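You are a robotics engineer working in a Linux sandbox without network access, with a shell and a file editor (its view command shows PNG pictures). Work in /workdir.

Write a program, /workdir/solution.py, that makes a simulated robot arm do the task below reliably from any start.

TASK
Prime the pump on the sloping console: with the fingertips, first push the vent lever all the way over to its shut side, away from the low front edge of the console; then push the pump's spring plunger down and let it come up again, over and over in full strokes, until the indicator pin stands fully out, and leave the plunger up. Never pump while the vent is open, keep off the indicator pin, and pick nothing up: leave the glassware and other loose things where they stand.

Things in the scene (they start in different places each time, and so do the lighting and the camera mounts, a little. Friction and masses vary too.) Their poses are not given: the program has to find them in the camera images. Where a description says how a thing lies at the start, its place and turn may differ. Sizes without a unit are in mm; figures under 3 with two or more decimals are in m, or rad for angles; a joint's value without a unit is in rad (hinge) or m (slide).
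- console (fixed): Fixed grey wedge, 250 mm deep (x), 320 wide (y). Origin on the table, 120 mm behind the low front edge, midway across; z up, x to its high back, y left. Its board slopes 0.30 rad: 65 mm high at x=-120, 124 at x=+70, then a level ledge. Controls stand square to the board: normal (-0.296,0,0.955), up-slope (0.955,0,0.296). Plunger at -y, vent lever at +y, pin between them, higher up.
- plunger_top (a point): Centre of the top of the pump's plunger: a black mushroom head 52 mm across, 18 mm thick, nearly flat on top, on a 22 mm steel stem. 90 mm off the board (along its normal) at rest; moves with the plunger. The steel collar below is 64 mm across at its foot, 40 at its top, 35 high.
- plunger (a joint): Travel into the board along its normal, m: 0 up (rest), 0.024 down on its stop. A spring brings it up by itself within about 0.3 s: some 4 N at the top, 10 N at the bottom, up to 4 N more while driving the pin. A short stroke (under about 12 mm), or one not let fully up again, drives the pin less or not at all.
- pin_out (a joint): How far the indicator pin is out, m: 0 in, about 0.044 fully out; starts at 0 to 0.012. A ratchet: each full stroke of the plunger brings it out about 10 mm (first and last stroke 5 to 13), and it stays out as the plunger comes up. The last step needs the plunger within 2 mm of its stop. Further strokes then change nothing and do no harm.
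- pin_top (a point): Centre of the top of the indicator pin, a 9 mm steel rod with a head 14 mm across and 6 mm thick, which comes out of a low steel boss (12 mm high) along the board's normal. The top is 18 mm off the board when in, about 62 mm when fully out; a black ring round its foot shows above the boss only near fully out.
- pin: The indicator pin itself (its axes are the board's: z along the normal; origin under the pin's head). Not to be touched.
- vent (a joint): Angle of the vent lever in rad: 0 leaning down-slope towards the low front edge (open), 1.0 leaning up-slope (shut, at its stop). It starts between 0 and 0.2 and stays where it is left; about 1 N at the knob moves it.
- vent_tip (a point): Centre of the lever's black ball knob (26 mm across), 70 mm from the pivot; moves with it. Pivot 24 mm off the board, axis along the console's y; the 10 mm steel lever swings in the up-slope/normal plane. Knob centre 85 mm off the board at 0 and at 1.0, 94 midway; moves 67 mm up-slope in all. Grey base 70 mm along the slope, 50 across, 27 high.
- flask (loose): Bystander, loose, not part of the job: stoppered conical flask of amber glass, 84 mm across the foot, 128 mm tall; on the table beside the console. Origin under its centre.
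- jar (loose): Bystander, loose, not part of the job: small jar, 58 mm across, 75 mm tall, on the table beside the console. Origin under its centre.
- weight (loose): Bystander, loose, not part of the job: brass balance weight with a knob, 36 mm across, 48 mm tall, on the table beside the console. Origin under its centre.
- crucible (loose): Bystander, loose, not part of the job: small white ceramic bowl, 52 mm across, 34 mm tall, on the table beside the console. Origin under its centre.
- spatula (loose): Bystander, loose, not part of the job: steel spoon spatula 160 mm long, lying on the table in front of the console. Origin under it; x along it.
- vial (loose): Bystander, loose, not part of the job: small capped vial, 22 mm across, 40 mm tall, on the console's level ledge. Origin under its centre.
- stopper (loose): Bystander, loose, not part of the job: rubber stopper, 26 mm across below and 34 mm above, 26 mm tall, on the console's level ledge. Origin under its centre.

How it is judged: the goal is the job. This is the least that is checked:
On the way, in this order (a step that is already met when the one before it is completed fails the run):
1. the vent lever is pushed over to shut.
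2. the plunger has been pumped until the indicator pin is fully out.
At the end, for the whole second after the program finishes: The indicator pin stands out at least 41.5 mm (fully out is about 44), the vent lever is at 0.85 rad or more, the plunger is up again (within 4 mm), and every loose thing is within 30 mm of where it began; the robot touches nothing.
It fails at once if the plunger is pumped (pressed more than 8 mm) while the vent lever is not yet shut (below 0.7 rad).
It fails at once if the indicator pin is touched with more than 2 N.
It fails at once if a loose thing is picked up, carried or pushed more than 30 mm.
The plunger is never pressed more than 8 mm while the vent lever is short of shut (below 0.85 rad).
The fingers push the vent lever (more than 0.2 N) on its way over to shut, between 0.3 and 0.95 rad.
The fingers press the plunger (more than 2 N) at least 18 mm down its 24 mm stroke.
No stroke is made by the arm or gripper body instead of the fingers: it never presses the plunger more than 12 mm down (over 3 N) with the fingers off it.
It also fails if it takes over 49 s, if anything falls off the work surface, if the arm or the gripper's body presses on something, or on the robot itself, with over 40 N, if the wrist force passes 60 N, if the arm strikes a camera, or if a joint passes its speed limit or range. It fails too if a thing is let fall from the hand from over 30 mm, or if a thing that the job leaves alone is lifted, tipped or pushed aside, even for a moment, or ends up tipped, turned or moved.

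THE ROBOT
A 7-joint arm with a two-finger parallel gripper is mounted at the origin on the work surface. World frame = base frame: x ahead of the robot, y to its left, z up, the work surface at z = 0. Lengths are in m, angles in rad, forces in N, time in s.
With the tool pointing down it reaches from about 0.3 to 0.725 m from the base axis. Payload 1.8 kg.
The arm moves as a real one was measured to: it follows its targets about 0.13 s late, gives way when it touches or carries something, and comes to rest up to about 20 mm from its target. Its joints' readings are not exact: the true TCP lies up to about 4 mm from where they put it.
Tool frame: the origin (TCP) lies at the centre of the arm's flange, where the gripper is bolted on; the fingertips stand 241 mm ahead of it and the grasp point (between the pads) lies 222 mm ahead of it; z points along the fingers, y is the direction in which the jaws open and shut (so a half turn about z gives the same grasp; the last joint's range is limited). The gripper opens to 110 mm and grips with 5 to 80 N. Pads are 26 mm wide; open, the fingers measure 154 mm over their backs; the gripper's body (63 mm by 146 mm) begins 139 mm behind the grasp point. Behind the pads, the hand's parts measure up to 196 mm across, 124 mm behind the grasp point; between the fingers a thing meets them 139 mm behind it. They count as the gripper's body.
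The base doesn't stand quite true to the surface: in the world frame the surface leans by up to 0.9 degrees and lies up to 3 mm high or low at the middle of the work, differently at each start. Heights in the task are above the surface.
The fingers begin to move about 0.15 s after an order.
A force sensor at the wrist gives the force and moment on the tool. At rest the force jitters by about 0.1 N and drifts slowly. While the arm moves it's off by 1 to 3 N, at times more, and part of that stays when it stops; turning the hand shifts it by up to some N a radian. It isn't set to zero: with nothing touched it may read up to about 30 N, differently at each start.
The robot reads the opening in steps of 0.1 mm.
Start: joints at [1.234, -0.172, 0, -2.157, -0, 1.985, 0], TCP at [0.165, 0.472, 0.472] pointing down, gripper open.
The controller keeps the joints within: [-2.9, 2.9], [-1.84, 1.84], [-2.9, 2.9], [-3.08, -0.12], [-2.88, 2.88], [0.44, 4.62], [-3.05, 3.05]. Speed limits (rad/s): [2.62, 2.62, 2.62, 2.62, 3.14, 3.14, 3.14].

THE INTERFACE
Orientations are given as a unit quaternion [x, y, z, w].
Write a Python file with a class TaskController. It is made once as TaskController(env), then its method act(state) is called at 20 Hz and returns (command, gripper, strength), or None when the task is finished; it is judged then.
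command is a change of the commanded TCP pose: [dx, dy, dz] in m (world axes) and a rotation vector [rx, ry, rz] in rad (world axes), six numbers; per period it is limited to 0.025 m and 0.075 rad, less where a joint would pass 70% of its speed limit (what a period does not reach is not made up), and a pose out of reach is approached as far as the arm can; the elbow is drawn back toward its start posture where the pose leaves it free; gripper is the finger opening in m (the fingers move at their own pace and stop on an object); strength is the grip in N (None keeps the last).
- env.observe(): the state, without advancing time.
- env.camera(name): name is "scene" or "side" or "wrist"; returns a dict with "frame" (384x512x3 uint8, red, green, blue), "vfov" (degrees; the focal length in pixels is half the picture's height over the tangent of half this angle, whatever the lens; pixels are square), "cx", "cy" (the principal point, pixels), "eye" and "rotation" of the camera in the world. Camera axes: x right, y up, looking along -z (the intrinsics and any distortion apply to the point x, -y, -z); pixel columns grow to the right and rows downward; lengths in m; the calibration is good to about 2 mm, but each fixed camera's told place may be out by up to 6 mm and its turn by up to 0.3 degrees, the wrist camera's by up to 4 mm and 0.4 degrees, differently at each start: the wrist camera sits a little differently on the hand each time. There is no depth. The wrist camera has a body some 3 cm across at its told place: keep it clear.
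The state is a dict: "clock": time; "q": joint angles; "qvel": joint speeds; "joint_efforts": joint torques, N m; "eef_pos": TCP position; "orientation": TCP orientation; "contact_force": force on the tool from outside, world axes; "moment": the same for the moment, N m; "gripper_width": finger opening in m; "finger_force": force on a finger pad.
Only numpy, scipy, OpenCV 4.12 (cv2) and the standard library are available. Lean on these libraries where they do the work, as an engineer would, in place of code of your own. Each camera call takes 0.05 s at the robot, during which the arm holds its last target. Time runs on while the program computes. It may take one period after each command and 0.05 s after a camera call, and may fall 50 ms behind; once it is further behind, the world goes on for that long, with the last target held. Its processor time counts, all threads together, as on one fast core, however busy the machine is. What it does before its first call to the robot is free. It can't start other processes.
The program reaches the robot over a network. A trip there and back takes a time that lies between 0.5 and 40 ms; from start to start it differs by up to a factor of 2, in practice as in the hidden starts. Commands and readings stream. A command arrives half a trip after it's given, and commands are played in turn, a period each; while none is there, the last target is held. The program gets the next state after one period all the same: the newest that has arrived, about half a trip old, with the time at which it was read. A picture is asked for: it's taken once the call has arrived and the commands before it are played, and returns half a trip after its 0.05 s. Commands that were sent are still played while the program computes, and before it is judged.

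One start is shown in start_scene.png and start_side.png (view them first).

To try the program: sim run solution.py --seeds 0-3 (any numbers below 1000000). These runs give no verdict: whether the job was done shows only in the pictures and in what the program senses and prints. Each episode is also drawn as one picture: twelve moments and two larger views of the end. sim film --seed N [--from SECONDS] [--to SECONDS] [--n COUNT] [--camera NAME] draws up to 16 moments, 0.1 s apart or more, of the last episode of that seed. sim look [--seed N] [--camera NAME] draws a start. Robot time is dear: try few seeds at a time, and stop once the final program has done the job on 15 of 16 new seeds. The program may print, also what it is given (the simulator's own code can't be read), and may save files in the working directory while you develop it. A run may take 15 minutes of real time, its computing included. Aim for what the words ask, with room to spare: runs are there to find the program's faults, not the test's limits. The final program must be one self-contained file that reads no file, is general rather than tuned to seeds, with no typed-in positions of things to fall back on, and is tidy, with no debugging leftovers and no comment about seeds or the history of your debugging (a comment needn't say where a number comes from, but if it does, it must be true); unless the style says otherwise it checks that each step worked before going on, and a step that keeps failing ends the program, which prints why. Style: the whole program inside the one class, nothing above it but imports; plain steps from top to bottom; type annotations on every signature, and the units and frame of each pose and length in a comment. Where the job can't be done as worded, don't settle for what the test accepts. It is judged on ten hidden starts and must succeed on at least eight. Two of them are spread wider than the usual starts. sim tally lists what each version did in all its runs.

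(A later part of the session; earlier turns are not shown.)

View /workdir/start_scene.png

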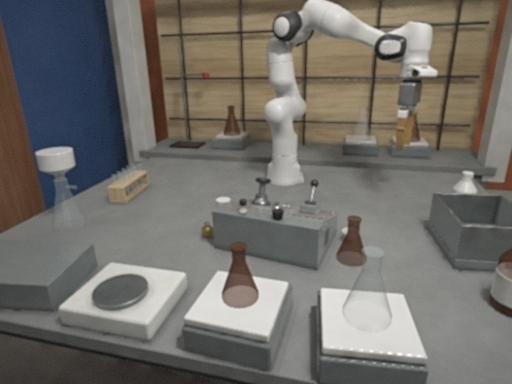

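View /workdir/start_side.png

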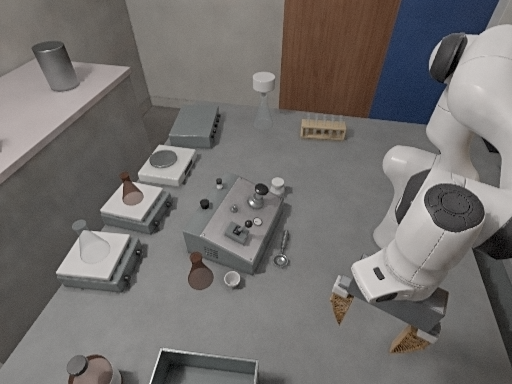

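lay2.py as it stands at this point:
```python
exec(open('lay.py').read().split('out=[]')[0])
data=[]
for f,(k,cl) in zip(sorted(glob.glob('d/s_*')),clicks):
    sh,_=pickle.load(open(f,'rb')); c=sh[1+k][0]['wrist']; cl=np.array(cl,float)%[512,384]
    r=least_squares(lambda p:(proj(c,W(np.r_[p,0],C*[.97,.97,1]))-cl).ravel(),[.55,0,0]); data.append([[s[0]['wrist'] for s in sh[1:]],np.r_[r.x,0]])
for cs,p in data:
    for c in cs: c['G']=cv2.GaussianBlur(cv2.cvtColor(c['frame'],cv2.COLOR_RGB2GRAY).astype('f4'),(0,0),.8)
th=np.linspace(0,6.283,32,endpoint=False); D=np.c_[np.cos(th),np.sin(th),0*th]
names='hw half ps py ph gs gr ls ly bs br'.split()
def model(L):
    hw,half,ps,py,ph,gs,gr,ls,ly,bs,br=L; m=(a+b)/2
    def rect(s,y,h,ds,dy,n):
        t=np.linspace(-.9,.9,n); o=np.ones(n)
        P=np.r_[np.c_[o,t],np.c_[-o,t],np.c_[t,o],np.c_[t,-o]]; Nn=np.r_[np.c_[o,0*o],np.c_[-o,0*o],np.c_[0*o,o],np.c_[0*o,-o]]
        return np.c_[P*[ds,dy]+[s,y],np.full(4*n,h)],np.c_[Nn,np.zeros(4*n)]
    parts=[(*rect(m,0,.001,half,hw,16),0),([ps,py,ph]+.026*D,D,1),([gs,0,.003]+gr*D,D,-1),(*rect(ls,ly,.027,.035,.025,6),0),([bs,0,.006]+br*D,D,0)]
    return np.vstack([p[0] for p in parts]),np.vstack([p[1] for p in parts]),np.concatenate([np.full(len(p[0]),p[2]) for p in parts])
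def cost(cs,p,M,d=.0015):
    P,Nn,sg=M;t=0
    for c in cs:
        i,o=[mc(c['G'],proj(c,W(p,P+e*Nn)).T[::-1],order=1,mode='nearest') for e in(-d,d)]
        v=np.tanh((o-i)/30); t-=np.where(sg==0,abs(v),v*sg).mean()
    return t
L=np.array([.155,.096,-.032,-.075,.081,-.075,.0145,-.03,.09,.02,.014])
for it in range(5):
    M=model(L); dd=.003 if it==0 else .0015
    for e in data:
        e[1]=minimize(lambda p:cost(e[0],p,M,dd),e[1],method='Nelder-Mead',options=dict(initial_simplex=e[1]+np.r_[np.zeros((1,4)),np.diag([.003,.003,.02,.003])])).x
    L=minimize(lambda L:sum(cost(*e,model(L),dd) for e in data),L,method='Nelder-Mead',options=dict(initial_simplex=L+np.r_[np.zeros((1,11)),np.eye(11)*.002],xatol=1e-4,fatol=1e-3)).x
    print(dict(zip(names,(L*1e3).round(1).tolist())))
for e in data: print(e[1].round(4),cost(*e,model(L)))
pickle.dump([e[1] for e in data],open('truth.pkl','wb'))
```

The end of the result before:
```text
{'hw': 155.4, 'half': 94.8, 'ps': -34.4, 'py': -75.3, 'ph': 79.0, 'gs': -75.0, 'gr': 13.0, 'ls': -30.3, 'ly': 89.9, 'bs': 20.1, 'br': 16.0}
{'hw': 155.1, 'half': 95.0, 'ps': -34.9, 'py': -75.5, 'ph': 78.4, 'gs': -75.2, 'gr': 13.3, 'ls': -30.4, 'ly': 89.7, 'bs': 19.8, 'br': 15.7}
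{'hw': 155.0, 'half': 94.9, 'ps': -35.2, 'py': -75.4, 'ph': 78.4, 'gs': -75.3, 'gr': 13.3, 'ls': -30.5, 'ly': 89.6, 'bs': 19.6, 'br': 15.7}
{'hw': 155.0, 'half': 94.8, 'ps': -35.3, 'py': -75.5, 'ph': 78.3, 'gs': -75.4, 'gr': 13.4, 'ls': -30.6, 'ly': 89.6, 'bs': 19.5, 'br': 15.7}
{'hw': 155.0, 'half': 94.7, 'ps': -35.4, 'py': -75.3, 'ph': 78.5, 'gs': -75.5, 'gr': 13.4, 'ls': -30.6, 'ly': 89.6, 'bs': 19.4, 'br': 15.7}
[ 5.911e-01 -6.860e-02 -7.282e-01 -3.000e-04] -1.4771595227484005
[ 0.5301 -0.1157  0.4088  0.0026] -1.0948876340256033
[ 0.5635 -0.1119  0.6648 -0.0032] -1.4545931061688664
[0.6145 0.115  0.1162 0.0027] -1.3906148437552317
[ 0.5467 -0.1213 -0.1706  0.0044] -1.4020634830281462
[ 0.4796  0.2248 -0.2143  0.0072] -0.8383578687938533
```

```bash
cd /workdir; cat > solution.py <<'E'
from collections import deque
from collections.abc import Callable, Generator
from typing import Any

import cv2
import numpy as np
from scipy.optimize import minimize
from scipy.spatial.transform import Rotation


class TaskController:
    Command = tuple[np.ndarray, float, float]
    Steps = Generator[Command, None, Any]
    View = dict[str, Any]
    Edges = tuple[np.ndarray, np.ndarray, np.ndarray]

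    PERIOD = 0.05
    LAG = 3
    FINGER_LENGTH = 0.241
    SLOPE = 0.30
    BOARD_HEIGHT = 0.065 + 0.120 * np.tan(SLOPE)
    PLATE = np.array([-0.026, 0.0, 0.001])
    DIAL = np.array([-0.075, 0.0, 0.003])
    PLUNGER = np.array([-0.035, -0.075, 0.090])
    PIVOT = np.array([-0.030, 0.090, 0.024])
    BOSS = np.array([0.020, 0.0, 0.012])
    FINGERS_IN = Rotation.from_euler("x", np.pi)

    class Failure(Exception):
        pass

    def __init__(self, env: Any) -> None:
        self.env = env
        self.state = env.observe()
        self.opening = 0.11
        self.console = np.zeros(4)
        self.sent_position = np.array(self.state["eef_pos"])
        self.sent_turn = Rotation.from_quat(self.state["orientation"])
        self.goals = deque([self.fingertips()] * self.LAG, maxlen=self.LAG)
        self.trim = np.zeros(3)
        self.steps = self.job()

    def act(self, state: dict[str, Any]) -> Command | None:
        self.state = state
        return next(self.steps, None)

    def job(self):
        yield from self.find_console()

    def find_console(self):
        turn = self.board_turn(0.0) * self.FINGERS_IN
        yield from self.move(np.array([0.42, 0.0, 0.45]), turn, 2.2)
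        yield from self.hold(0.2)
        self.console = self.search_console([self.look("wrist"), self.look("side")])
        self.opening = 0.012
        yield from self.overview()

    def overview(self):
        yield from self.move_on_board([-0.12, 0.0, 0.22], 1.4)
        yield from self.hold(0.3)
        view = self.look("wrist")
        self.console, score = self.fit_console([view], self.console, 0.004)
        self.console, score = self.fit_console([view], self.console, 0.0015)
        print("console", self.console.round(4), round(score, 2), "vent", self.vent_angle(view))
        return view

    # Frames

    def board_turn(self, yaw: float) -> Rotation:
        return Rotation.from_euler("yz", [-self.SLOPE, yaw])

    def to_world(self, points, console):
        origin = np.array([console[0], console[1], console[2] + self.BOARD_HEIGHT])
        return np.asarray(points) @ self.board_turn(console[3]).as_matrix().T + origin

    def fingertips(self):
        turn = Rotation.from_quat(self.state["orientation"])
        return self.state["eef_pos"] + turn.apply([0.0, 0.0, self.FINGER_LENGTH])

    # Motion

    def command(self, goal, turn, yielding=None):
        error = self.goals[0] - self.fingertips()
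        if yielding is not None:
            error -= (error @ yielding) * yielding
        self.trim = np.clip(self.trim + 0.12 * error, -0.025, 0.025)
        self.goals.append(goal)
        position = goal + self.trim - turn.apply([0.0, 0.0, self.FINGER_LENGTH])
        change = np.r_[position - self.sent_position, (turn * self.sent_turn.inv()).as_rotvec()]
        self.sent_position, self.sent_turn = position, turn
        return change, self.opening, 40.0

    def move(self, goal, turn, seconds, yielding=None):
        start, start_turn = self.goals[-1], self.sent_turn
        swing = (turn * start_turn.inv()).as_rotvec()
        for time in np.linspace(0, 1, round(seconds / self.PERIOD) + 1)[1:]:
            share = time * time * (3 - 2 * time)
            yield self.command(start + share * (goal - start), Rotation.from_rotvec(share * swing) * start_turn, yielding)

    def hold(self, seconds, yielding=None):
        yield from self.move(self.goals[-1], self.sent_turn, seconds, yielding)

    def move_on_board(self, point, seconds, tilt=Rotation.identity()):
        turn = self.board_turn(self.console[3]) * tilt * self.FINGERS_IN
        yield from self.move(self.to_world(point, self.console), turn, seconds)

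    # Vision

    def look(self, name):
        camera = self.env.camera(name)
        frame = camera["frame"]
        grey = cv2.cvtColor(frame, cv2.COLOR_RGB2GRAY).astype(np.float32)
        orange = cv2.inRange(cv2.cvtColor(frame, cv2.COLOR_RGB2HSV), (8, 110, 60), (25, 255, 255))
        fingers = cv2.morphologyEx(orange, cv2.MORPH_CLOSE, np.ones((15, 15), np.uint8)) > 0
        focal = frame.shape[0] / 2 / np.tan(np.radians(camera["vfov"]) / 2)
        lens = np.array([[focal, 0, camera["cx"]], [0, focal, camera["cy"]], [0, 0, 1]])
        axes = np.diag([1, -1, -1]) @ Rotation.from_quat(camera["rotation"]).as_matrix().T
        eye = np.array(camera["eye"])
        return {
            "sharp": np.where(fingers, np.float32("nan"), cv2.GaussianBlur(grey, (0, 0), 0.7)),
            "soft": np.where(fingers, np.float32("nan"), cv2.GaussianBlur(grey, (0, 0), 1.5)),
            "projection": lens @ axes @ np.c_[np.eye(3), -eye],
            "eye": eye,
        }

    def sample(self, view, points, layer="sharp"):
        pixels = cv2.perspectiveTransform(points.astype(np.float32), view["projection"])
        return cv2.remap(view[layer], pixels, None, cv2.INTER_LINEAR, borderValue=np.nan)

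    def contrast(self, view, edges, console, reach, shifts=np.zeros((1, 3))):
        points, outward, polarity = edges
        layer = "soft" if reach > 0.003 else "sharp"
        inner, outer = (
            self.sample(view, self.to_world(points + side * outward, console).astype(np.float32) + shifts[:, None].astype(np.float32), layer)
            for side in (-reach, reach)
        )
        step = np.tanh((outer - inner) / 25)
        step[np.isnan(step)] = 0
        return np.where(polarity == 0, np.abs(step), polarity.astype(np.float32) * step).mean(axis=1)

    def circle(self, centre, radius, polarity, count, facing=(0, 0, 1)):
        angles = np.linspace(0, 2 * np.pi, count, endpoint=False)
        outward = np.c_[np.cos(angles), np.sin(angles), np.zeros(count)]
        outward = Rotation.align_vectors(facing, (0, 0, 1))[0].apply(outward)
        return centre + radius * outward, outward, np.full(count, polarity)

    def rectangle(self, centre, size, count):
        outward = np.repeat([[1, 0, 0], [-1, 0, 0], [0, 1, 0], [0, -1, 0]], count, axis=0)
        along = np.abs(outward[:, [1, 0, 2]]) * np.tile(np.linspace(-0.85, 0.85, count), 4)[:, None]
        return centre + (outward + along) * [size[0] / 2, size[1] / 2, 0], outward, np.zeros(4 * count)

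    def console_edges(self, density):
        parts = [
            self.rectangle(self.PLATE, (0.190, 0.310), 4 * density),
            self.rectangle(self.PIVOT + [0, 0, 0.003], (0.070, 0.050), density),
            self.circle(self.PIVOT + [0, 0, 0.005], 0.014, 1, 6 * density),
            self.circle(self.PLUNGER - [0, 0, 0.011], 0.026, 1, 12 * density),
            self.circle(self.DIAL, 0.0135, -1, 6 * density),
        ]
        return tuple(np.concatenate(column) for column in zip(*parts))

    def polish(self, score, guess, steps):
        simplex = guess + np.r_[np.zeros((1, len(guess))), np.diag(steps)]
        options = {"initial_simplex": simplex, "xatol": 3e-4, "fatol": 2e-3, "maxfev": 200}
        result = minimize(lambda x: -score(x), guess, method="Nelder-Mead", options=options)
        return result.x, -result.fun

    def fit_console(self, views, guess, reach):
        edges = self.console_edges(4)
        def score(console):
            return np.mean([self.contrast(view, edges, console, reach)[0] for view in views])
        return self.polish(score, guess, reach * np.array([1, 1, 1, 8]))

    def search_console(self, views):
        edges = self.console_edges(2)
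        places = np.mgrid[0.35:0.78:0.01, -0.36:0.36:0.01, 0:1].reshape(3, -1).T
        guesses = []
        for yaw in np.arange(-1.2, 1.21, 0.1):
            scores = sum(self.contrast(view, edges, np.array([0, 0, 0, yaw]), 0.007, places) for view in views)
            guesses.append((scores.max(), np.r_[places[scores.argmax()], yaw]))
        guesses.sort(key=lambda guess: -guess[0])
        self.g = guesses
        fits = [self.fit_console(views, guess, 0.004) for _, guess in guesses[:3]]
        self.f = fits
        return max(fits, key=lambda fit: fit[1])[0]

    def knob(self, angle):
        return self.PIVOT + 0.070 * np.array([np.sin(angle - 0.5), 0, np.cos(angle - 0.5)])

    def vent_angle(self, view):
        eye = self.board_turn(self.console[3]).inv().apply(view["eye"] - self.to_world(np.zeros(3), self.console))
        def score(angle):
            centre = self.knob(angle)
            return self.contrast(view, self.circle(centre, 0.013, 1, 32, eye - centre), self.console, 0.0015)[0]
        best, angle = max((score(angle), angle) for angle in np.arange(-0.1, 1.1, 0.01))
        return round(angle, 2), round(float(best), 2)
E
cat > off.py <<'E'
import pickle,glob,time,numpy as np,cv2
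cv2.setNumThreads(1)
from solution import TaskController as T
class Env:
    def observe(s): return dict(eef_pos=np.zeros(3),orientation=[0,0,0,1])
    def camera(s,n): return s.c
e=Env(); t=T(e)
def V(c): e.c=c; return t.look('x')
if __name__=='__main__':
  for f,tr in zip(sorted(glob.glob('d/s_*')),pickle.load(open('truth.pkl','rb'))):
    sh,_=pickle.load(open(f,'rb')); tr=tr[[0,1,3,2]]
    w1,w2,sd=V(sh[1][0]['wrist']),V(sh[2][0]['wrist']),V(sh[0][0]['side'])
    for nm,vs in [('w1',[w1]),('w2',[w2]),('side',[sd]),('w1+s',[w1,sd]),('w2+s',[w2,sd])]:
        t0=time.process_time(); p=t.search_console(vs); dt=time.process_time()-t0
        ok=[(round(float(s)/len(vs),2),np.linalg.norm(g[:2]-tr[:2])<.03 and abs(g[3]-tr[3])<.35) for s,g in t.g]
        t.console=p
        print(nm,(p-tr).round(3),round(dt,2),'true',max([s for s,o in ok if o],default=0),'false',max(s for s,o in ok if not o),[round(float(x[1]),2) for x in t.f],t.vent_angle(vs[0]))
    print()
E
OMP_NUM_THREADS=1 python3 off.py
```

```text
w1 [-0.002 -0.    -0.    -0.013] 0.37 true 0.83 false 0.56 [0.86, 0.86, 0.86] (np.float64(0.1), 0.91)
w2 [-0.     0.     0.002 -0.004] 0.36 true 0.85 false 0.56 [0.89, 0.89, 0.89] (np.float64(0.12), 0.97)
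side [ 0.001 -0.003  0.003  0.022] 0.36 true 0.71 false 0.51 [0.62, 0.62, 0.62] (np.float64(0.13), 0.72)
w1+s [-0.002  0.001  0.006 -0.002] 0.68 true 0.77 false 0.5 [0.73, 0.73, 0.73] (np.float64(0.1), 0.88)
w2+s [-0.001 -0.     0.006 -0.001] 0.71 true 0.78 false 0.51 [0.75, 0.75, 0.75] (np.float64(0.12), 0.97)

w1 [-0.002  0.003  0.004  0.01 ] 0.32 true 0.73 false 0.46 [0.71, 0.73, 0.71] (np.float64(0.15), 0.68)
w2 [-0.     0.002  0.007  0.013] 0.32 true 0.79 false 0.53 [0.8, 0.8, 0.8] (np.float64(0.15), 0.8)
side [0.003 0.003 0.004 0.016] 0.29 true 0.66 false 0.47 [0.54, 0.55, 0.53] (np.float64(0.2), 0.57)
w1+s [-0.001  0.004  0.005  0.01 ] 0.59 true 0.7 false 0.44 [0.62, 0.62, 0.62] (np.float64(0.13), 0.72)
w2+s [0.001 0.002 0.004 0.013] 0.56 true 0.73 false 0.47 [0.66, 0.66, 0.66] (np.float64(0.13), 0.85)

w1 [-0.002  0.001  0.001  0.004] 0.3 true 0.87 false 0.52 [0.87, 0.87, 0.87] (np.float64(0.18), 0.8)
w2 [ 0.002 -0.001 -0.003  0.002] 0.29 true 0.83 false 0.58 [0.91, 0.91, 0.58] (np.float64(0.18), 0.99)
side [ 0.006  0.033  0.035 -0.004] 0.29 true 0.57 false 0.45 [0.48, 0.48, 0.34] (np.float64(0.22), 0.61)
w1+s [-0.001  0.002  0.005  0.011] 0.57 true 0.57 false 0.38 [0.53, 0.53, 0.53] (np.float64(0.19), 0.79)
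w2+s [0.002 0.    0.003 0.007] 0.55 true 0.61 false 0.41 [0.57, 0.58, 0.58] (np.float64(0.18), 0.98)

w1 [-0.002 -0.001  0.004 -0.013] 0.3 true 0.8 false 0.55 [0.9, 0.9, 0.9] (np.float64(0.06), 0.74)
w2 [ 0.001 -0.001  0.004 -0.011] 0.29 true 0.87 false 0.5 [0.9, 0.9, 0.9] (np.float64(0.05), 0.79)
side [ 0.001 -0.008  0.003  0.014] 0.26 true 0.64 false 0.53 [0.59, 0.59, 0.45] (np.float64(0.09), 0.9)
w1+s [-0.003 -0.001  0.01  -0.005] 0.53 true 0.66 false 0.5 [0.73, 0.73, 0.44] (np.float64(0.07), 0.62)
w2+s [-0.    -0.002  0.009 -0.005] 0.58 true 0.68 false 0.49 [0.73, 0.73, 0.73] (np.float64(0.06), 0.66)

w1 [-0.002 -0.     0.001 -0.011] 0.34 true 0.72 false 0.54 [0.87, 0.87, 0.87] (np.float64(0.19), 0.92)
w2 [ 0.001  0.     0.004 -0.008] 0.35 true 0.84 false 0.52 [0.85, 0.85, 0.85] (np.float64(0.19), 0.93)
side [ 0.012 -0.012 -0.001 -0.003] 0.29 true 0.7 false 0.63 [0.67, 0.67, 0.51] (np.float64(0.16), 0.95)
w1+s [-0.     0.002  0.007 -0.003] 0.64 true 0.63 false 0.49 [0.64, 0.64, 0.64] (np.float64(0.17), 0.82)
w2+s [0.002 0.001 0.008 0.   ] 0.64 true 0.65 false 0.5 [0.68, 0.68, 0.68] (np.float64(0.17), 0.81)

w1 [-0.001 -0.001 -0.     0.003] 0.3 true 0.5 false 0.42 [0.49, 0.29, 0.35] (np.float64(0.12), 0.96)
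w2 [ 0.     0.003 -0.011 -0.002] 0.28 true 0.43 false 0.42 [0.49, 0.49, 0.35] (np.float64(1.1), 0.0)
side [ 0.007 -0.004 -0.005  0.024] 0.28 true 0.72 false 0.65 [0.72, 0.56, 0.51] (np.float64(0.14), 0.95)
w1+s [ 0.001 -0.001 -0.001  0.007] 0.59 true 0.61 false 0.46 [0.56, 0.56, 0.56] (np.float64(0.08), 0.97)
w2+s [ 0.002 -0.001 -0.     0.001] 0.59 true 0.55 false 0.45 [0.58, 0.58, 0.58] (np.float64(1.1), 0.0)
```

```bash
cd /workdir; cat > devtail.py <<'E'

import pickle, time
Base = TaskController
class TaskController(Base):
    def __init__(s, env):
        s.log=[]; s.shots=[]; s.tag=''
        real=env
        class E:
            def observe(_): return real.observe()
            def camera(_,n):
                c=real.camera(n); s.shots.append((n,c,s.state['clock'],s.console.copy(),s.tag)); return c
        super().__init__(E())
    def act(s, st):
        r=super().act(st)
        s.log.append((dict(st),s.goals[-1].copy(),s.trim.copy(),s.fingertips(),s.tag))
        if r is None: pickle.dump((s.shots,s.log,s.console),open(f'/workdir/d/r_{time.time_ns()}.pkl','wb'))
        return r
E
cat > exp.py <<'E'
    def job(s):
        yield from s.find_console()
        ax=s.board_turn(s.console[3]).as_matrix().T
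        yield from s.move_on_board([-0.105,0.09,0.13],1.0)
        yield from s.move_on_board([-0.105,0.09,0.068],0.8)
        yield from s.hold(0.3)
        s.look('wrist'); s.tag='push'
        f0=s.state['contact_force']; p=s.goals[-1]
        for i in range(55):
            p=p+ax[0]*0.002
            yield s.command(p,s.sent_turn,ax[0])
            if (f0-s.state['contact_force'])@ax[0]>7: break
        yield from s.hold(0.3,ax[0]); s.look('wrist'); s.tag=''
        yield from s.move_on_board([-0.06,0.09,0.075],0.6)
        s.opening=0
        yield from s.overview()
        tw=Rotation.from_euler('z',-0.5)
        yield from s.move_on_board(s.PLUNGER+[0,0,.05],1.2,tw)
        yield from s.move_on_board(s.PLUNGER+[0,0,.012],0.6,tw)
        yield from s.hold(0.3)
        for k in range(6):
            s.tag='pin'; s.look('wrist'); s.tag='press%d'%k
            f0=s.state['contact_force']; p=s.goals[-1]
            for i in range(40):
                p=p-ax[2]*0.002
                yield s.command(p,s.sent_turn,ax[2])
                if (s.state['contact_force']-f0)@ax[2]>19: break
            yield from s.hold(0.2,ax[2])
            yield from s.move(s.to_world(s.PLUNGER+[0,0,.012],s.console),s.sent_turn,0.6,ax[2])
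            yield from s.hold(0.3)
        s.tag='pin'; s.look('wrist'); s.tag='obl'
        yield from s.move_on_board(s.PLUNGER+[0,0,.05],0.5,tw)
        yield from s.move_on_board([0.01,-0.07,.14],1.3,Rotation.from_euler('x',0.6))
        yield from s.hold(0.3); s.look('wrist')
E
cat solution.py devtail.py exp.py > dev.py; sim run dev.py --seeds 8
cat > plot.py <<'E'
import pickle,glob,sys,numpy as np
from off import *
f=sorted(glob.glob('d/r_*'))[int(sys.argv[1])]
shots,log,con=pickle.load(open(f,'rb'))
Rm=t.board_turn(con[3]).as_matrix(); o=t.to_world(np.zeros(3),con)
last=None
for st,g,tr,tip,tag in log:
    if tag!=last: f0=st['contact_force']; last=tag
    if tag in sys.argv[2:]: print(tag,round(st['clock'],2),((g-o)@Rm*1e3).round(1),((tip-o)@Rm*1e3).round(1),(tr@Rm*1e3).round(1),((st['contact_force']-f0)@Rm).round(1))
E
python3 plot.py -1 push press0 press2 press5
```

```text
seed 8: ran (36.31 s, 0.57 s of it while the program computed)
  peaks (forces smoothed over 0.04 s; joint_speed as a share of its limit): {'wrist_N': 24.24, 'joint_speed': 0.48}
  printed:
    console [0.6144 0.1124 0.0021 0.1156] 0.75 vent (np.float64(0.08), 0.94)
    console [0.6142 0.1128 0.0033 0.1147] 0.75 vent (np.float64(1.0), 0.72)
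seed 8 drawn, picture: /workdir/pics/film_8_8.png
1 run
push 6.97 [-103.4   89.5   66.8] [-106.3   90.8   54.4] [ 4.7 -3.  -3.5] [0. 0. 0.]
push 7.08 [-101.4   89.5   66.8] [-106.1   90.6   54.4] [ 4.7 -3.1 -2. ] [-0.7  0.3 -0.8]
push 7.13 [-99.4  89.5  66.8] [-105.9   90.5   54.5] [ 4.7 -3.2 -0.5] [-0.8  0.4 -0.8]
push 7.18 [-97.4  89.5  66.8] [-105.3   90.5   54.7] [ 4.7 -3.3  1. ] [-0.9  0.  -0.7]
push 7.23 [-95.4  89.5  66.8] [-103.9   90.5   55.4] [ 4.7 -3.4  2.3] [-1.6 -0.3 -1.5]
push 7.28 [-93.4  89.5  66.8] [-101.9   90.5   56.4] [ 4.7 -3.5  3.6] [-1.  -0.2 -2.3]
push 7.33 [-91.4  89.5  66.8] [-99.3  90.6  57.6] [ 4.7 -3.7  4.7] [-0.6 -0.5 -1.8]
push 7.38 [-89.4  89.5  66.8] [-96.5  90.6  59.1] [ 4.7 -3.8  5.6] [-1.5 -0.2 -1.7]
push 7.43 [-87.4  89.5  66.8] [-93.9  90.4  60.6] [ 4.7 -3.9  6.4] [-1.5  0.2 -0.8]
push 7.48 [-85.4  89.5  66.8] [-91.4  90.2  62.1] [ 4.7 -4.   6.9] [-0.6  0.7  0.2]
push 7.53 [-83.4  89.6  66.8] [-89.2  90.   63.6] [ 4.7 -4.   7.3] [-0.3 -0.   0.4]
push 7.58 [-81.4  89.6  66.8] [-87.   89.7  65.1] [ 4.7 -4.1  7.5] [-0.4  0.2 -0.3]
push 7.63 [-79.4  89.6  66.8] [-85.   89.4  66.5] [ 4.7 -4.   7.6] [-1.   0.5 -1.3]
push 7.68 [-77.4  89.6  66.8] [-83.   89.1  67.9] [ 4.7 -4.   7.4] [-1.  -0.2 -0.6]
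push 7.73 [-75.4  89.6  66.8] [-81.2  88.9  69.2] [ 4.7 -3.9  7.1] [-0.8  0.4 -0.5]
push 7.78 [-73.4  89.6  66.8] [-80.1  88.5  70.2] [ 4.7 -3.8  6.7] [-1.1  0.5 -0.9]
push 7.83 [-71.4  89.6  66.8] [-79.4  88.1  70.9] [ 4.7 -3.6  6.2] [-1.6  0.  -0.5]
push 7.88 [-69.4  89.6  66.8] [-78.6  87.8  71.6] [ 4.7 -3.4  5.7] [-1.5 -0.1 -1.3]
push 7.93 [-67.4  89.6  66.8] [-77.7  87.7  72.1] [ 4.7 -3.2  5. ] [-1.9 -0.4 -1. ]
push 7.98 [-65.4  89.6  66.8] [-76.5  87.6  72.5] [ 4.7 -2.9  4.3] [-1.6  0.3 -0.2]
push 8.03 [-63.4  89.6  66.8] [-75.2  87.7  72.8] [ 4.7 -2.7  3.6] [-2.5  0.1 -0.1]
push 8.08 [-61.4  89.6  66.8] [-73.8  87.8  72.8] [ 4.7 -2.5  2.9] [-2.5 -0.7  0.6]
push 8.13 [-59.4  89.6  66.8] [-72.3  87.8  72.7] [ 4.7 -2.3  2.2] [-3.1 -0.6  0.6]
push 8.18 [-57.4  89.6  66.8] [-70.6  87.8  72.4] [ 4.7 -2.1  1.5] [-3.5 -1.2  0.8]
push 8.23 [-55.4  89.6  66.8] [-68.8  87.7  72.1] [ 4.7 -1.8  0.9] [-3.  -0.7  1.1]
push 8.28 [-53.4  89.6  66.8] [-66.9  87.7  71.6] [ 4.7 -1.6  0.3] [-2.3 -0.5  0.4]
push 8.33 [-51.4  89.6  66.8] [-64.8  87.6  71. ] [ 4.7 -1.4 -0.2] [-1.6 -1.   1.1]
push 8.38 [-49.4  89.6  66.8] [-62.7  87.6  70.4] [ 4.7 -1.2 -0.6] [-2.5 -0.8  0.2]
push 8.43 [-47.4  89.6  66.8] [-60.5  87.7  69.7] [ 4.7 -0.9 -0.9] [-2.  -0.4  0.4]
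push 8.48 [-45.4  89.6  66.8] [-58.4  87.8  69. ] [ 4.7 -0.7 -1.2] [-2.5 -0.5 -0.2]
push 8.53 [-43.4  89.6  66.8] [-56.2  88.   68.3] [ 4.7 -0.5 -1.4] [-2.6 -0.4  0.4]
push 8.58 [-41.4  89.6  66.8] [-54.   88.3  67.6] [ 4.7 -0.4 -1.5] [-2.1 -0.9  0.3]
push 8.63 [-39.4  89.6  66.8] [-51.9  88.6  67. ] [ 4.7 -0.3 -1.5] [-1.7 -0.4  0.8]
push 8.68 [-37.4  89.6  66.8] [-49.8  88.9  66.5] [ 4.7 -0.2 -1.4] [-1.2 -0.2 -0.2]
push 8.73 [-35.4  89.6  66.8] [-47.6  89.1  66.1] [ 4.7 -0.1 -1.4] [-1.7  0.2 -0.1]
push 8.78 [-33.4  89.6  66.8] [-45.5  89.4  65.8] [ 4.7 -0.1 -1.2] [-2.   0.2  0. ]
push 8.83 [-31.4  89.6  66.8] [-43.4  89.5  65.7] [ 4.7 -0.1 -1.1] [-2.3 -0.2 -0.7]
push 8.88 [-29.4  89.6  66.8] [-41.3  89.6  65.6] [ 4.7 -0.1 -1. ] [-0.8 -0.3 -0.6]
push 8.93 [-27.4  89.6  66.8] [-39.1  89.6  65.6] [ 4.7 -0.1 -0.8] [-1.5 -0.7 -1.2]
push 8.98 [-25.4  89.6  66.8] [-37.1  89.6  65.7] [ 4.7 -0.1 -0.7] [-0.8 -0.4 -0.9]
push 9.03 [-23.4  89.6  66.8] [-35.1  89.5  65.7] [ 4.7 -0.1 -0.5] [-1.1 -0.7 -1.6]
push 9.08 [-21.4  89.6  66.8] [-33.2  89.5  65.6] [ 4.7 -0.1 -0.4] [-1.7 -0.4 -0.3]
push 9.13 [-19.4  89.6  66.8] [-31.4  89.5  65.5] [ 4.7 -0.1 -0.2] [-1.2 -1.4 -1.2]
push 9.18 [-17.4  89.6  66.8] [-29.6  89.5  65.4] [ 4.7 -0.  -0.1] [-2.1 -0.5 -1.1]
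push 9.23 [-15.4  89.6  66.8] [-27.8  89.5  65.2] [ 4.7 -0.   0.1] [-2.2 -0.3 -1.7]
push 9.28 [-13.4  89.6  66.8] [-25.9  89.5  65.1] [ 4.7 -0.   0.3] [-1.9  0.8 -1. ]
push 9.33 [-11.4  89.6  66.8] [-24.   89.4  65.1] [4.7 0.  0.5] [-2.2  0.1 -1.4]
push 9.38 [-9.4 89.6 66.8] [-22.2  89.3  65. ] [4.7 0.  0.8] [-1.2 -0.2 -0.9]
push 9.43 [-7.4 89.6 66.8] [-20.3  89.3  65. ] [4.7 0.1 1. ] [-2.5  0.  -2. ]
push 9.48 [-5.4 89.6 66.8] [-18.4  89.2  65.1] [4.7 0.1 1.2] [-2.7  0.5 -1.7]
push 9.53 [-3.4 89.6 66.8] [-16.9  89.   65.1] [4.7 0.2 1.4] [-4.3  0.6 -0.8]
push 9.58 [-1.4 89.6 66.8] [-16.8  88.7  64.8] [4.7 0.3 1.6] [-4.4  0.1  0.1]
push 9.63 [ 0.6 89.6 66.8] [-16.5  88.5  64.8] [4.7 0.4 1.9] [-5.1  0.1  0.2]
push 9.68 [ 2.6 89.6 66.8] [-16.4  88.4  64.9] [4.7 0.6 2.1] [-5.8  0.2  0.4]
push 9.73 [ 4.6 89.6 66.8] [-16.3  88.3  64.9] [4.7 0.8 2.3] [-6.  -0.   0.1]
push 9.78 [ 4.6 89.6 66.8] [-16.2  88.2  64.9] [4.7 0.9 2.6] [-6.3 -0.1  0.5]
push 9.83 [ 4.6 89.6 66.8] [-16.1  88.2  64.9] [4.7 1.1 2.8] [-7.   0.2  0.5]
push 9.88 [ 4.6 89.6 66.8] [-16.   88.2  64.9] [4.7 1.3 3. ] [-7.3  0.1  0.8]
push 9.93 [ 4.6 89.6 66.8] [-16.1  88.2  64.9] [4.7 1.4 3.3] [-7.5  0.1  0.9]
push 9.98 [ 4.6 89.6 66.8] [-16.1  88.2  65. ] [4.7 1.6 3.5] [-7.8 -0.6  0.6]
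push 10.03 [ 4.6 89.6 66.8] [-16.1  88.2  65. ] [4.7 1.8 3.7] [-7.8 -0.3  0.4]
press0 14.62 [-35. -75. 100.] [-35.  -74.   94.5] [ 2.7  3.7 -3.6] [0. 0. 0.]
press0 14.73 [-35. -75.  98.] [-34.8 -74.1  94.6] [ 2.7  3.6 -3.6] [-0.1 -0.4  1. ]
press0 14.78 [-35. -75.  96.] [-34.8 -74.2  94.6] [ 2.6  3.5 -3.6] [-0.   0.   0.4]
press0 14.83 [-35. -75.  94.] [-34.6 -74.4  94.6] [ 2.6  3.4 -3.6] [-0.3 -0.1  0.6]
press0 14.88 [-35. -75.  92.] [-34.3 -74.5  94.6] [ 2.5  3.4 -3.6] [-0.5 -0.4  0.4]
press0 14.93 [-35. -75.  90.] [-34.1 -74.5  94.4] [ 2.4  3.3 -3.6] [-0.3 -0.2  0.9]
press0 14.98 [-35. -75.  88.] [-34.1 -74.5  93.8] [ 2.3  3.2 -3.6] [-0.2 -0.1  1.3]
press0 15.03 [-35. -75.  86.] [-34.2 -74.5  92.8] [ 2.2  3.2 -3.6] [-0.2 -0.4  1.7]
press0 15.08 [-35. -75.  84.] [-34.4 -74.5  91.4] [ 2.1  3.1 -3.6] [ 0.  -0.7  1.3]
press0 15.13 [-35. -75.  82.] [-34.7 -74.5  89.6] [ 2.1  3.1 -3.6] [ 0.1 -0.   1.3]
press0 15.18 [-35. -75.  80.] [-35.  -74.5  87.6] [ 2.1  3.  -3.6] [-0.4 -0.2  0.5]
press0 15.23 [-35. -75.  78.] [-35.3 -74.5  85.4] [ 2.1  2.9 -3.6] [-0.4 -0.3  1. ]
press0 15.28 [-35. -75.  76.] [-35.1 -74.5  83.5] [ 2.1  2.9 -3.6] [-1.2  0.5  6.3]
press0 15.33 [-35. -75.  74.] [-35.1 -74.5  82.5] [ 2.2  2.8 -3.6] [-2.4  0.2  7. ]
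press0 15.38 [-35. -75.  72.] [-35.1 -74.5  82. ] [ 2.2  2.8 -3.6] [-2.3  0.2  7.1]
press0 15.43 [-35. -75.  70.] [-35.1 -74.5  81.8] [ 2.2  2.7 -3.6] [-2.5  0.2  7.6]
press0 15.48 [-35. -75.  68.] [-35.1 -74.5  81.5] [ 2.2  2.7 -3.6] [-2.4  0.3  8. ]
press0 15.53 [-35. -75.  66.] [-35.1 -74.5  80.9] [ 2.2  2.6 -3.6] [-2.4  0.5  8.3]
press0 15.58 [-35. -75.  64.] [-35.1 -74.6  80.1] [ 2.2  2.5 -3.6] [-2.5  0.6  8.6]
press0 15.63 [-35. -75.  62.] [-35.1 -74.5  78.9] [ 2.3  2.5 -3.6] [-2.2  0.2  9.2]
press0 15.68 [-35. -75.  60.] [-35.1 -74.6  77.5] [ 2.3  2.4 -3.6] [-2.3  0.4  8.9]
press0 15.73 [-35. -75.  58.] [-35.2 -74.6  76. ] [ 2.3  2.4 -3.6] [-2.7 -0.4  9.4]
press0 15.78 [-35. -75.  56.] [-35.1 -74.6  74.4] [ 2.3  2.3 -3.6] [-2.4 -0.9  9.6]
press0 15.83 [-35. -75.  54.] [-35.1 -74.6  72.7] [ 2.3  2.3 -3.6] [-3.  -0.6 10.5]
press0 15.88 [-35. -75.  52.] [-35.1 -74.6  71.1] [ 2.3  2.2 -3.6] [-2.5 -0.7 10.8]
press0 15.93 [-35. -75.  50.] [-35.1 -74.6  69.5] [ 2.4  2.2 -3.6] [-3.  -0.1 10.8]
press0 15.98 [-35. -75.  48.] [-35.1 -74.6  67.9] [ 2.4  2.2 -3.6] [-3.6 -0.5 10.7]
press0 16.03 [-35. -75.  46.] [-35.1 -74.6  66.3] [ 2.4  2.1 -3.6] [-3.6 -0.5 11.8]
press0 16.08 [-35. -75.  44.] [-35.1 -74.6  64.8] [ 2.4  2.1 -3.6] [-3.7 -0.7 11.6]
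press0 16.13 [-35. -75.  42.] [-35.1 -74.7  63.2] [ 2.4  2.  -3.6] [-3.9 -0.2 12.4]
press0 16.18 [-35. -75.  40.] [-35.1 -74.7  61.8] [ 2.4  2.  -3.6] [-3.9  0.1 12.8]
press0 16.23 [-35. -75.  38.] [-35.1 -74.7  60.3] [ 2.4  1.9 -3.6] [-4.  -0.5 13.6]
press0 16.28 [-35. -75.  38.] [-34.9 -74.7  59.4] [ 2.4  1.9 -3.6] [-7.8  0.1 26.2]
press0 16.33 [-35. -75.  38.] [-34.8 -74.7  59.5] [ 2.4  1.9 -3.6] [-8.3  0.3 23.9]
press0 16.38 [-35. -75.  38.] [-34.8 -74.7  59.5] [ 2.4  1.8 -3.6] [-8.3  0.2 23.9]
press0 16.43 [-35. -75.  38.] [-34.9 -74.7  59.5] [ 2.4  1.8 -3.6] [-8.5  0.3 23.6]
press0 16.48 [-35.  -75.   39.3] [-34.8 -74.7  59.5] [ 2.4  1.8 -3.6] [-8.3  0.4 23.7]
press0 16.53 [-35.  -75.   42.7] [-34.8 -74.7  59.5] [ 2.3  1.7 -3.6] [-8.3  0.3 23.8]
press0 16.58 [-35. -75.  48.] [-34.9 -74.7  59.5] [ 2.3  1.7 -3.6] [-8.5  0.3 23.8]
press0 16.63 [-35.  -75.   54.6] [-34.8 -74.7  59.5] [ 2.3  1.7 -3.6] [-8.4  0.6 23.4]
press0 16.68 [-35.  -75.   62.1] [-34.7 -74.7  59.7] [ 2.3  1.6 -3.6] [-8.   0.3 20.1]
press0 16.73 [-35. -75.  70.] [-34.8 -74.7  60. ] [ 2.2  1.6 -3.6] [-6.1  0.6 15.4]
press0 16.78 [-35.  -75.   77.9] [-34.9 -74.7  60.3] [ 2.2  1.6 -3.6] [-4.7  0.8 11.6]
press0 16.83 [-35.  -75.   85.4] [-34.9 -74.7  61. ] [ 2.2  1.5 -3.6] [-4.1 -0.   9.5]
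press0 16.88 [-35. -75.  92.] [-34.9 -74.7  62.7] [ 2.2  1.5 -3.6] [-2.8  0.9  7.2]
press0 16.93 [-35.  -75.   97.3] [-34.9 -74.7  65.5] [ 2.2  1.5 -3.6] [-2.2  1.5  6.9]
press0 16.98 [-35.  -75.  100.7] [-34.8 -74.7  69.5] [ 2.2  1.4 -3.6] [-2.5  0.2  5.5]
press0 17.03 [-35. -75. 102.] [-34.7 -74.7  74.3] [ 2.1  1.4 -3.6] [-2.3  0.   4.8]
press0 17.08 [-35. -75. 102.] [-34.4 -74.7  79.5] [ 2.1  1.4 -1.5] [-1.5  0.7  4.4]
press0 17.13 [-35. -75. 102.] [-33.6 -74.8  84.4] [1.9 1.3 0.5] [0.2 1.2 3.1]
press0 17.18 [-35. -75. 102.] [-32.4 -75.   88.6] [1.6 1.4 2.1] [-0.1  0.4  2.3]
press0 17.23 [-35. -75. 102.] [-31.5 -75.3  91.8] [1.2 1.4 3.3] [-0.3 -0.3  2.6]
press0 17.28 [-35. -75. 102.] [-31.1 -75.5  94.1] [0.7 1.4 4.3] [ 0.1 -0.2  1.4]
press0 17.33 [-35. -75. 102.] [-31.1 -75.6  95.7] [0.2 1.5 5. ] [-0.  -0.1  1.6]
press2 20.35 [-35. -75. 100.] [-19.8 -75.7 104.3] [-0.3  2.4  8.8] [0. 0. 0.]
press2 20.47 [-35. -75.  98.] [-23.  -75.3 104.3] [-1.8  2.5  8.8] [-1.   1.1 -0.7]
press2 20.52 [-35. -75.  96.] [-24.8 -75.2 103.6] [-3.   2.5  8.8] [-0.8  0.6 -0.4]
press2 20.57 [-35. -75.  94.] [-26.9 -75.  102.6] [-4.   2.5  8.8] [-0.1  0.7  0.2]
press2 20.62 [-35. -75.  92.] [-29.2 -74.9 101.3] [-4.7  2.5  8.8] [ 0.3  0.5 -0.2]
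press2 20.67 [-35. -75.  90.] [-31.7 -74.8  99.7] [-5.   2.4  8.8] [-0.2  0.9 -0.4]
press2 20.72 [-35. -75.  88.] [-34.  -74.6  98.1] [-5.2  2.4  8.8] [-0.   0.5 -0.6]
press2 20.77 [-35. -75.  86.] [-35.8 -74.5  96.6] [-5.1  2.3  8.8] [-0.6  0.7 -0.3]
press2 20.82 [-35. -75.  84.] [-37.3 -74.5  95.1] [-4.8  2.3  8.8] [-0.3  0.4 -0.4]
press2 20.87 [-35. -75.  82.] [-38.4 -74.5  93.8] [-4.4  2.2  8.8] [ 0.   1.1 -0.2]
press2 20.92 [-35. -75.  80.] [-39.3 -74.5  92.7] [-3.9  2.2  8.8] [-0.1  0.9 -0.3]
press2 20.97 [-35. -75.  78.] [-40.  -74.4  91.7] [-3.3  2.1  8.8] [-0.2  0.3 -0.1]
press2 21.02 [-35. -75.  76.] [-40.4 -74.4  90.9] [-2.6  2.   8.8] [-0.4  0.5 -0.1]
press2 21.07 [-35. -75.  74.] [-40.7 -74.4  90.1] [-1.9  2.   8.8] [-0.8  0.9  0.2]
press2 21.12 [-35. -75.  72.] [-40.8 -74.4  89.4] [-1.2  1.9  8.8] [-1.   0.5 -0.5]
press2 21.17 [-35. -75.  70.] [-40.7 -74.5  88.4] [-0.6  1.8  8.8] [-0.3  0.1 -0.1]
press2 21.22 [-35. -75.  68.] [-40.4 -74.5  87.2] [0.1 1.8 8.8] [-0.  -0.2 -0.3]
press2 21.27 [-35. -75.  66.] [-40.  -74.6  85.7] [0.7 1.7 8.8] [-0.2 -0.1 -0.1]
press2 21.32 [-35. -75.  64.] [-39.7 -74.6  83.9] [1.3 1.7 8.8] [-1.2  0.9  3.2]
press2 21.37 [-35. -75.  62.] [-39.7 -74.7  82.4] [1.8 1.6 8.8] [-2.2  1.2  3.5]
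press2 21.42 [-35. -75.  60.] [-39.7 -74.7  81.1] [2.4 1.6 8.8] [-1.7  0.7  3.3]
press2 21.47 [-35. -75.  58.] [-39.6 -74.7  80. ] [2.9 1.6 8.8] [-2.2  0.5  4. ]
press2 21.52 [-35. -75.  56.] [-39.6 -74.7  78.8] [3.5 1.5 8.8] [-2.6  0.5  4.4]
press2 21.57 [-35. -75.  54.] [-39.6 -74.7  77.6] [4.1 1.5 8.8] [-2.7  0.6  5.3]
press2 21.62 [-35. -75.  52.] [-39.6 -74.7  76.4] [4.6 1.4 8.8] [-3.6  0.8  6.4]
press2 21.67 [-35. -75.  50.] [-39.6 -74.7  75.4] [5.2 1.4 8.8] [-3.6  1.2  8.2]
press2 21.72 [-35. -75.  48.] [-39.6 -74.7  74.6] [5.7 1.4 8.8] [-4.1  1.   8.5]
press2 21.77 [-35. -75.  46.] [-39.5 -74.7  73.8] [6.2 1.3 8.8] [-3.9  1.1  8.5]
press2 21.82 [-35. -75.  44.] [-39.5 -74.7  72.9] [6.8 1.3 8.8] [-3.8  1.   9. ]
press2 21.87 [-35. -75.  42.] [-39.5 -74.8  71.8] [7.3 1.3 8.8] [-4.8  1.   9.8]
press2 21.92 [-35. -75.  40.] [-39.5 -74.8  70.5] [7.9 1.3 8.8] [-4.9  0.7  9.9]
press2 21.97 [-35. -75.  38.] [-39.5 -74.7  69. ] [8.4 1.2 8.8] [-4.7  0.3  9.7]
press2 22.02 [-35. -75.  36.] [-39.5 -74.8  67.5] [8.9 1.2 8.8] [-4.1  0.7 10.5]
press2 22.07 [-35. -75.  34.] [-39.5 -74.8  65.9] [9.5 1.2 8.8] [-4.3  0.7 10.1]
press2 22.12 [-35. -75.  32.] [-39.5 -74.8  64.2] [10.   1.2  8.8] [-5.7  0.5 11. ]
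press2 22.17 [-35. -75.  30.] [-39.4 -74.8  62.6] [10.5  1.1  8.8] [-5.4  0.5 12. ]
press2 22.22 [-35. -75.  28.] [-39.4 -74.8  61. ] [11.1  1.1  8.8] [-5.8  0.5 11.9]
press2 22.27 [-35. -75.  28.] [-39.3 -74.8  59.5] [11.6  1.1  8.8] [-8.1  1.7 20.4]
press2 22.32 [-35. -75.  28.] [-38.8 -74.9  59.4] [12.   1.1  8.8] [-11.9   1.4  23.1]
press2 22.37 [-35. -75.  28.] [-38.8 -74.8  59.6] [12.5  1.1  8.8] [-10.8   1.6  20.9]
press2 22.42 [-35. -75.  28.] [-38.8 -74.8  59.6] [13.   1.   8.8] [-10.7   1.8  21. ]
press2 22.47 [-35.  -75.   29.5] [-38.8 -74.9  59.6] [13.4  1.   8.8] [-10.6   1.6  21. ]
press2 22.52 [-35.  -75.   33.5] [-38.8 -74.8  59.5] [13.9  1.   8.8] [-10.6   1.7  21. ]
press2 22.57 [-35.  -75.   39.6] [-38.7 -74.9  59.6] [14.3  1.   8.8] [-10.7   1.9  20.6]
press2 22.62 [-35.  -75.   47.2] [-38.7 -74.9  59.7] [14.8  1.   8.8] [-10.2   1.5  18.6]
press2 22.67 [-35.  -75.   55.8] [-38.6 -74.9  60. ] [15.2  1.   8.8] [-7.9  1.6 13.2]
press2 22.72 [-35. -75.  65.] [-37.6 -75.   60.7] [15.5  1.   8.8] [-6.2  1.3  8.9]
press2 22.77 [-35.  -75.   74.2] [-36.  -75.1  61.8] [15.6  1.   8.8] [-5.7  0.1  8.1]
press2 22.82 [-35.  -75.   82.8] [-34.1 -75.3  63.6] [15.5  1.   8.8] [-5.2  0.1  6.3]
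press2 22.87 [-35.  -75.   90.4] [-32.  -75.5  66.4] [15.2  1.1  8.8] [-4.   0.7  3.6]
press2 22.92 [-35.  -75.   96.5] [-29.5 -75.7  70.4] [14.5  1.2  8.8] [-3.3  1.4  3.5]
press2 22.97 [-35.  -75.  100.5] [-26.9 -76.   75.6] [13.5  1.3  8.8] [-1.5  0.9  1.5]
press2 23.02 [-35. -75. 102.] [-24.2 -76.2  81.6] [12.2  1.4  8.8] [-1.2  1.9 -0.8]
press2 23.07 [-35. -75. 102.] [-21.6 -76.4  87.9] [10.6  1.6  9.8] [-0.4  0.7 -0.7]
press2 23.12 [-35. -75. 102.] [-19.5 -76.5  93.6] [ 8.8  1.8 10.6] [0.3 0.4 0.5]
press2 23.17 [-35. -75. 102.] [-18.4 -76.5  98.4] [ 6.8  2.  11.1] [-0.3  0.2  0.7]
press2 23.22 [-35. -75. 102.] [-18.2 -76.4 102.2] [ 4.8  2.1 11. ] [-0.5  0.4  0.5]
press2 23.27 [-35. -75. 102.] [-18.4 -76.2 105. ] [ 2.8  2.3 10.7] [0.1 0.8 0.5]
press2 23.32 [-35. -75. 102.] [-18.8 -76.  106.8] [ 0.8  2.4 10.1] [-0.4 -0.  -0.1]
press5 29.6 [-35. -75. 100.] [-19.3 -75.1 109.4] [-0.9  2.6 10.9] [0. 0. 0.]
press5 29.72 [-35. -75.  98.] [-24.  -74.9 107.9] [-2.2  2.6 10.9] [-0.2  0.8  0.2]
press5 29.77 [-35. -75.  96.] [-26.4 -74.8 106.6] [-3.2  2.6 10.9] [-0.5  0.6 -0.8]
press5 29.82 [-35. -75.  94.] [-28.8 -74.6 105.1] [-4.   2.5 10.9] [-0.5 -0.5 -0.1]
press5 29.87 [-35. -75.  92.] [-31.3 -74.5 103.6] [-4.4  2.5 10.9] [-0.6 -0.9  0.2]
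press5 29.92 [-35. -75.  90.] [-33.4 -74.4 102. ] [-4.6  2.4 10.9] [-0.7  0.6 -0.1]
press5 29.97 [-35. -75.  88.] [-35.2 -74.4 100.5] [-4.6  2.3 10.9] [-0.9  0.2 -0.3]
press5 30.02 [-35. -75.  86.] [-36.5 -74.3  99.1] [-4.4  2.2 10.9] [-0.2 -0.6  0.4]
press5 30.07 [-35. -75.  84.] [-37.6 -74.3  97.7] [-4.1  2.2 10.9] [-0.2  0.4  0.3]
press5 30.12 [-35. -75.  82.] [-38.5 -74.3  96.6] [-3.7  2.1 10.9] [-0.2  0.6  0. ]
press5 30.17 [-35. -75.  80.] [-39.3 -74.3  95.5] [-3.2  2.  10.9] [-0.3  0.2  0.1]
press5 30.22 [-35. -75.  78.] [-39.8 -74.3  94.6] [-2.6  1.9 10.9] [-0.4  0.1 -0.3]
press5 30.27 [-35. -75.  76.] [-40.2 -74.3  93.8] [-2.   1.8 10.9] [-0.6  0.2 -0.6]
press5 30.32 [-35. -75.  74.] [-40.4 -74.3  93. ] [-1.3  1.7 10.9] [-0.8  0.1  0.3]
press5 30.37 [-35. -75.  72.] [-40.4 -74.3  92.1] [-0.7  1.7 10.9] [-0.6  0.2  0.3]
press5 30.42 [-35. -75.  70.] [-40.2 -74.4  91. ] [-0.   1.6 10.9] [-0.7  0.1  0.3]
press5 30.47 [-35. -75.  68.] [-39.9 -74.4  89.6] [ 0.6  1.5 10.9] [-0.5  0.5  0.6]
press5 30.52 [-35. -75.  66.] [-39.5 -74.5  87.9] [ 1.1  1.5 10.9] [-0.7  0.8 -0.5]
press5 30.57 [-35. -75.  64.] [-39.2 -74.6  85.9] [ 1.6  1.4 10.9] [-0.2 -0.5 -0.7]
press5 30.62 [-35. -75.  62.] [-39.  -74.7  83.8] [ 2.1  1.4 10.9] [-1.1  0.5  3.3]
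press5 30.67 [-35. -75.  60.] [-39.  -74.8  82.1] [ 2.6  1.4 10.9] [-1.1  0.8  3.2]
press5 30.72 [-35. -75.  58.] [-39.  -74.8  80.8] [ 3.   1.3 10.9] [-1.4  0.8  3.5]
press5 30.77 [-35. -75.  56.] [-38.9 -74.8  79.7] [ 3.5  1.3 10.9] [-1.7  0.7  3.3]
press5 30.82 [-35. -75.  54.] [-38.9 -74.8  78.6] [ 4.   1.3 10.9] [-2.4  1.1  3.8]
press5 30.87 [-35. -75.  52.] [-38.9 -74.8  77.5] [ 4.4  1.3 10.9] [-2.5  1.5  4.5]
press5 30.92 [-35. -75.  50.] [-38.9 -74.8  76.3] [ 4.9  1.3 10.9] [-2.4  0.9  5.1]
press5 30.97 [-35. -75.  48.] [-38.9 -74.8  75. ] [ 5.4  1.2 10.9] [-2.8  1.2  5.4]
press5 31.02 [-35. -75.  46.] [-38.9 -74.8  73.6] [ 5.8  1.2 10.9] [-3.6  0.7  5.5]
press5 31.07 [-35. -75.  44.] [-38.9 -74.9  72.1] [ 6.3  1.2 10.9] [-2.8  0.9  6.3]
press5 31.12 [-35. -75.  42.] [-38.9 -74.9  70.5] [ 6.8  1.2 10.9] [-3.3  1.   7.2]
press5 31.17 [-35. -75.  40.] [-38.9 -74.9  68.9] [ 7.2  1.2 10.9] [-3.1  1.3  6.6]
press5 31.22 [-35. -75.  38.] [-38.9 -74.9  67.3] [ 7.7  1.2 10.9] [-3.7  1.2  7.5]
press5 31.27 [-35. -75.  36.] [-38.8 -74.9  65.7] [ 8.2  1.2 10.9] [-3.8  0.8  7.9]
press5 31.32 [-35. -75.  34.] [-38.8 -74.9  64.1] [ 8.6  1.1 10.9] [-4.   0.1  8.1]
press5 31.37 [-35. -75.  32.] [-38.8 -74.9  62.5] [ 9.1  1.1 10.9] [-3.5  1.   8.6]
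press5 31.42 [-35. -75.  30.] [-38.8 -74.9  61.1] [ 9.5  1.1 10.9] [-4.7  0.2 10. ]
press5 31.47 [-35. -75.  28.] [-38.7 -75.   59.9] [10.   1.1 10.9] [-5.3  0.8 12.8]
press5 31.52 [-35. -75.  26.] [-38.4 -75.   59.7] [10.4  1.1 10.9] [-8.   1.4 17.8]
press5 31.57 [-35. -75.  24.] [-38.3 -74.9  59.8] [10.8  1.1 10.9] [-8.7  1.1 17.3]
press5 31.62 [-35. -75.  22.] [-38.3 -74.9  59.7] [11.2  1.1 10.9] [-8.5  1.4 17.6]
press5 31.67 [-35. -75.  22.] [-38.4 -74.9  59.7] [11.6  1.1 10.9] [-8.5  1.4 18.6]
press5 31.72 [-35. -75.  22.] [-38.4 -74.9  59.6] [12.   1.1 10.9] [-8.5  1.3 19.6]
press5 31.77 [-35. -75.  22.] [-38.4 -74.9  59.6] [12.4  1.1 10.9] [-8.4  1.3 19.6]
press5 31.82 [-35. -75.  22.] [-38.4 -74.9  59.6] [12.8  1.1 10.9] [-8.5  1.2 19.7]
press5 31.87 [-35.  -75.   23.6] [-38.4 -74.9  59.6] [13.2  1.1 10.9] [-8.8  0.9 19.7]
press5 31.92 [-35.  -75.   27.9] [-38.3 -74.9  59.6] [13.6  1.1 10.9] [-9.   1.1 20.1]
press5 31.97 [-35.  -75.   34.5] [-38.3 -74.9  59.6] [14.   1.1 10.9] [-9.4  1.1 19.5]
press5 32.02 [-35.  -75.   42.7] [-38.1 -74.9  59.7] [14.4  1.1 10.9] [-9.9  1.1 18.9]
press5 32.07 [-35.  -75.   52.1] [-38.1 -75.   59.9] [14.8  1.1 10.9] [-9.2  1.  16.1]
press5 32.12 [-35. -75.  62.] [-37.7 -75.   60.4] [15.1  1.1 10.9] [-6.7  0.7  8.7]
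press5 32.17 [-35.  -75.   71.9] [-36.5 -75.   61.3] [15.3  1.1 10.9] [-6.3  0.4  7.9]
press5 32.22 [-35.  -75.   81.3] [-34.9 -75.2  63. ] [15.3  1.1 10.9] [-4.7  0.1  7.1]
press5 32.27 [-35.  -75.   89.5] [-32.9 -75.3  65.7] [15.   1.1 10.9] [-3.8 -0.2  4.9]
press5 32.32 [-35.  -75.   96.1] [-30.4 -75.5  69.9] [14.4  1.2 10.9] [-2.8 -0.5  3. ]
press5 32.37 [-35.  -75.  100.4] [-27.7 -75.7  75.4] [13.6  1.3 10.9] [-1.5 -0.2  2.2]
press5 32.42 [-35. -75. 102.] [-24.8 -75.9  81.8] [12.4  1.4 10.9] [-1.5  0.   0.6]
press5 32.47 [-35. -75. 102.] [-21.9 -76.1  88.6] [10.8  1.5 11.8] [-0.2  0.3 -0.1]
press5 32.52 [-35. -75. 102.] [-19.6 -76.1  94.8] [ 8.9  1.6 12.4] [ 0.3  0.7 -1.1]
press5 32.57 [-35. -75. 102.] [-18.3 -76.2 100.1] [ 6.9  1.8 12.7] [ 0.5  1.1 -0.4]
press5 32.62 [-35. -75. 102.] [-18.  -76.1 104.1] [ 4.9  1.9 12.4] [-0.2  1.2 -0.2]
press5 32.67 [-35. -75. 102.] [-18.2 -76.  107.1] [ 2.9  2.  11.8] [-0.2  1.1  1. ]
press5 32.72 [-35. -75. 102.] [-18.6 -75.9 109. ] [ 0.9  2.1 11. ] [ 0.4 -0.4  0.9]
```

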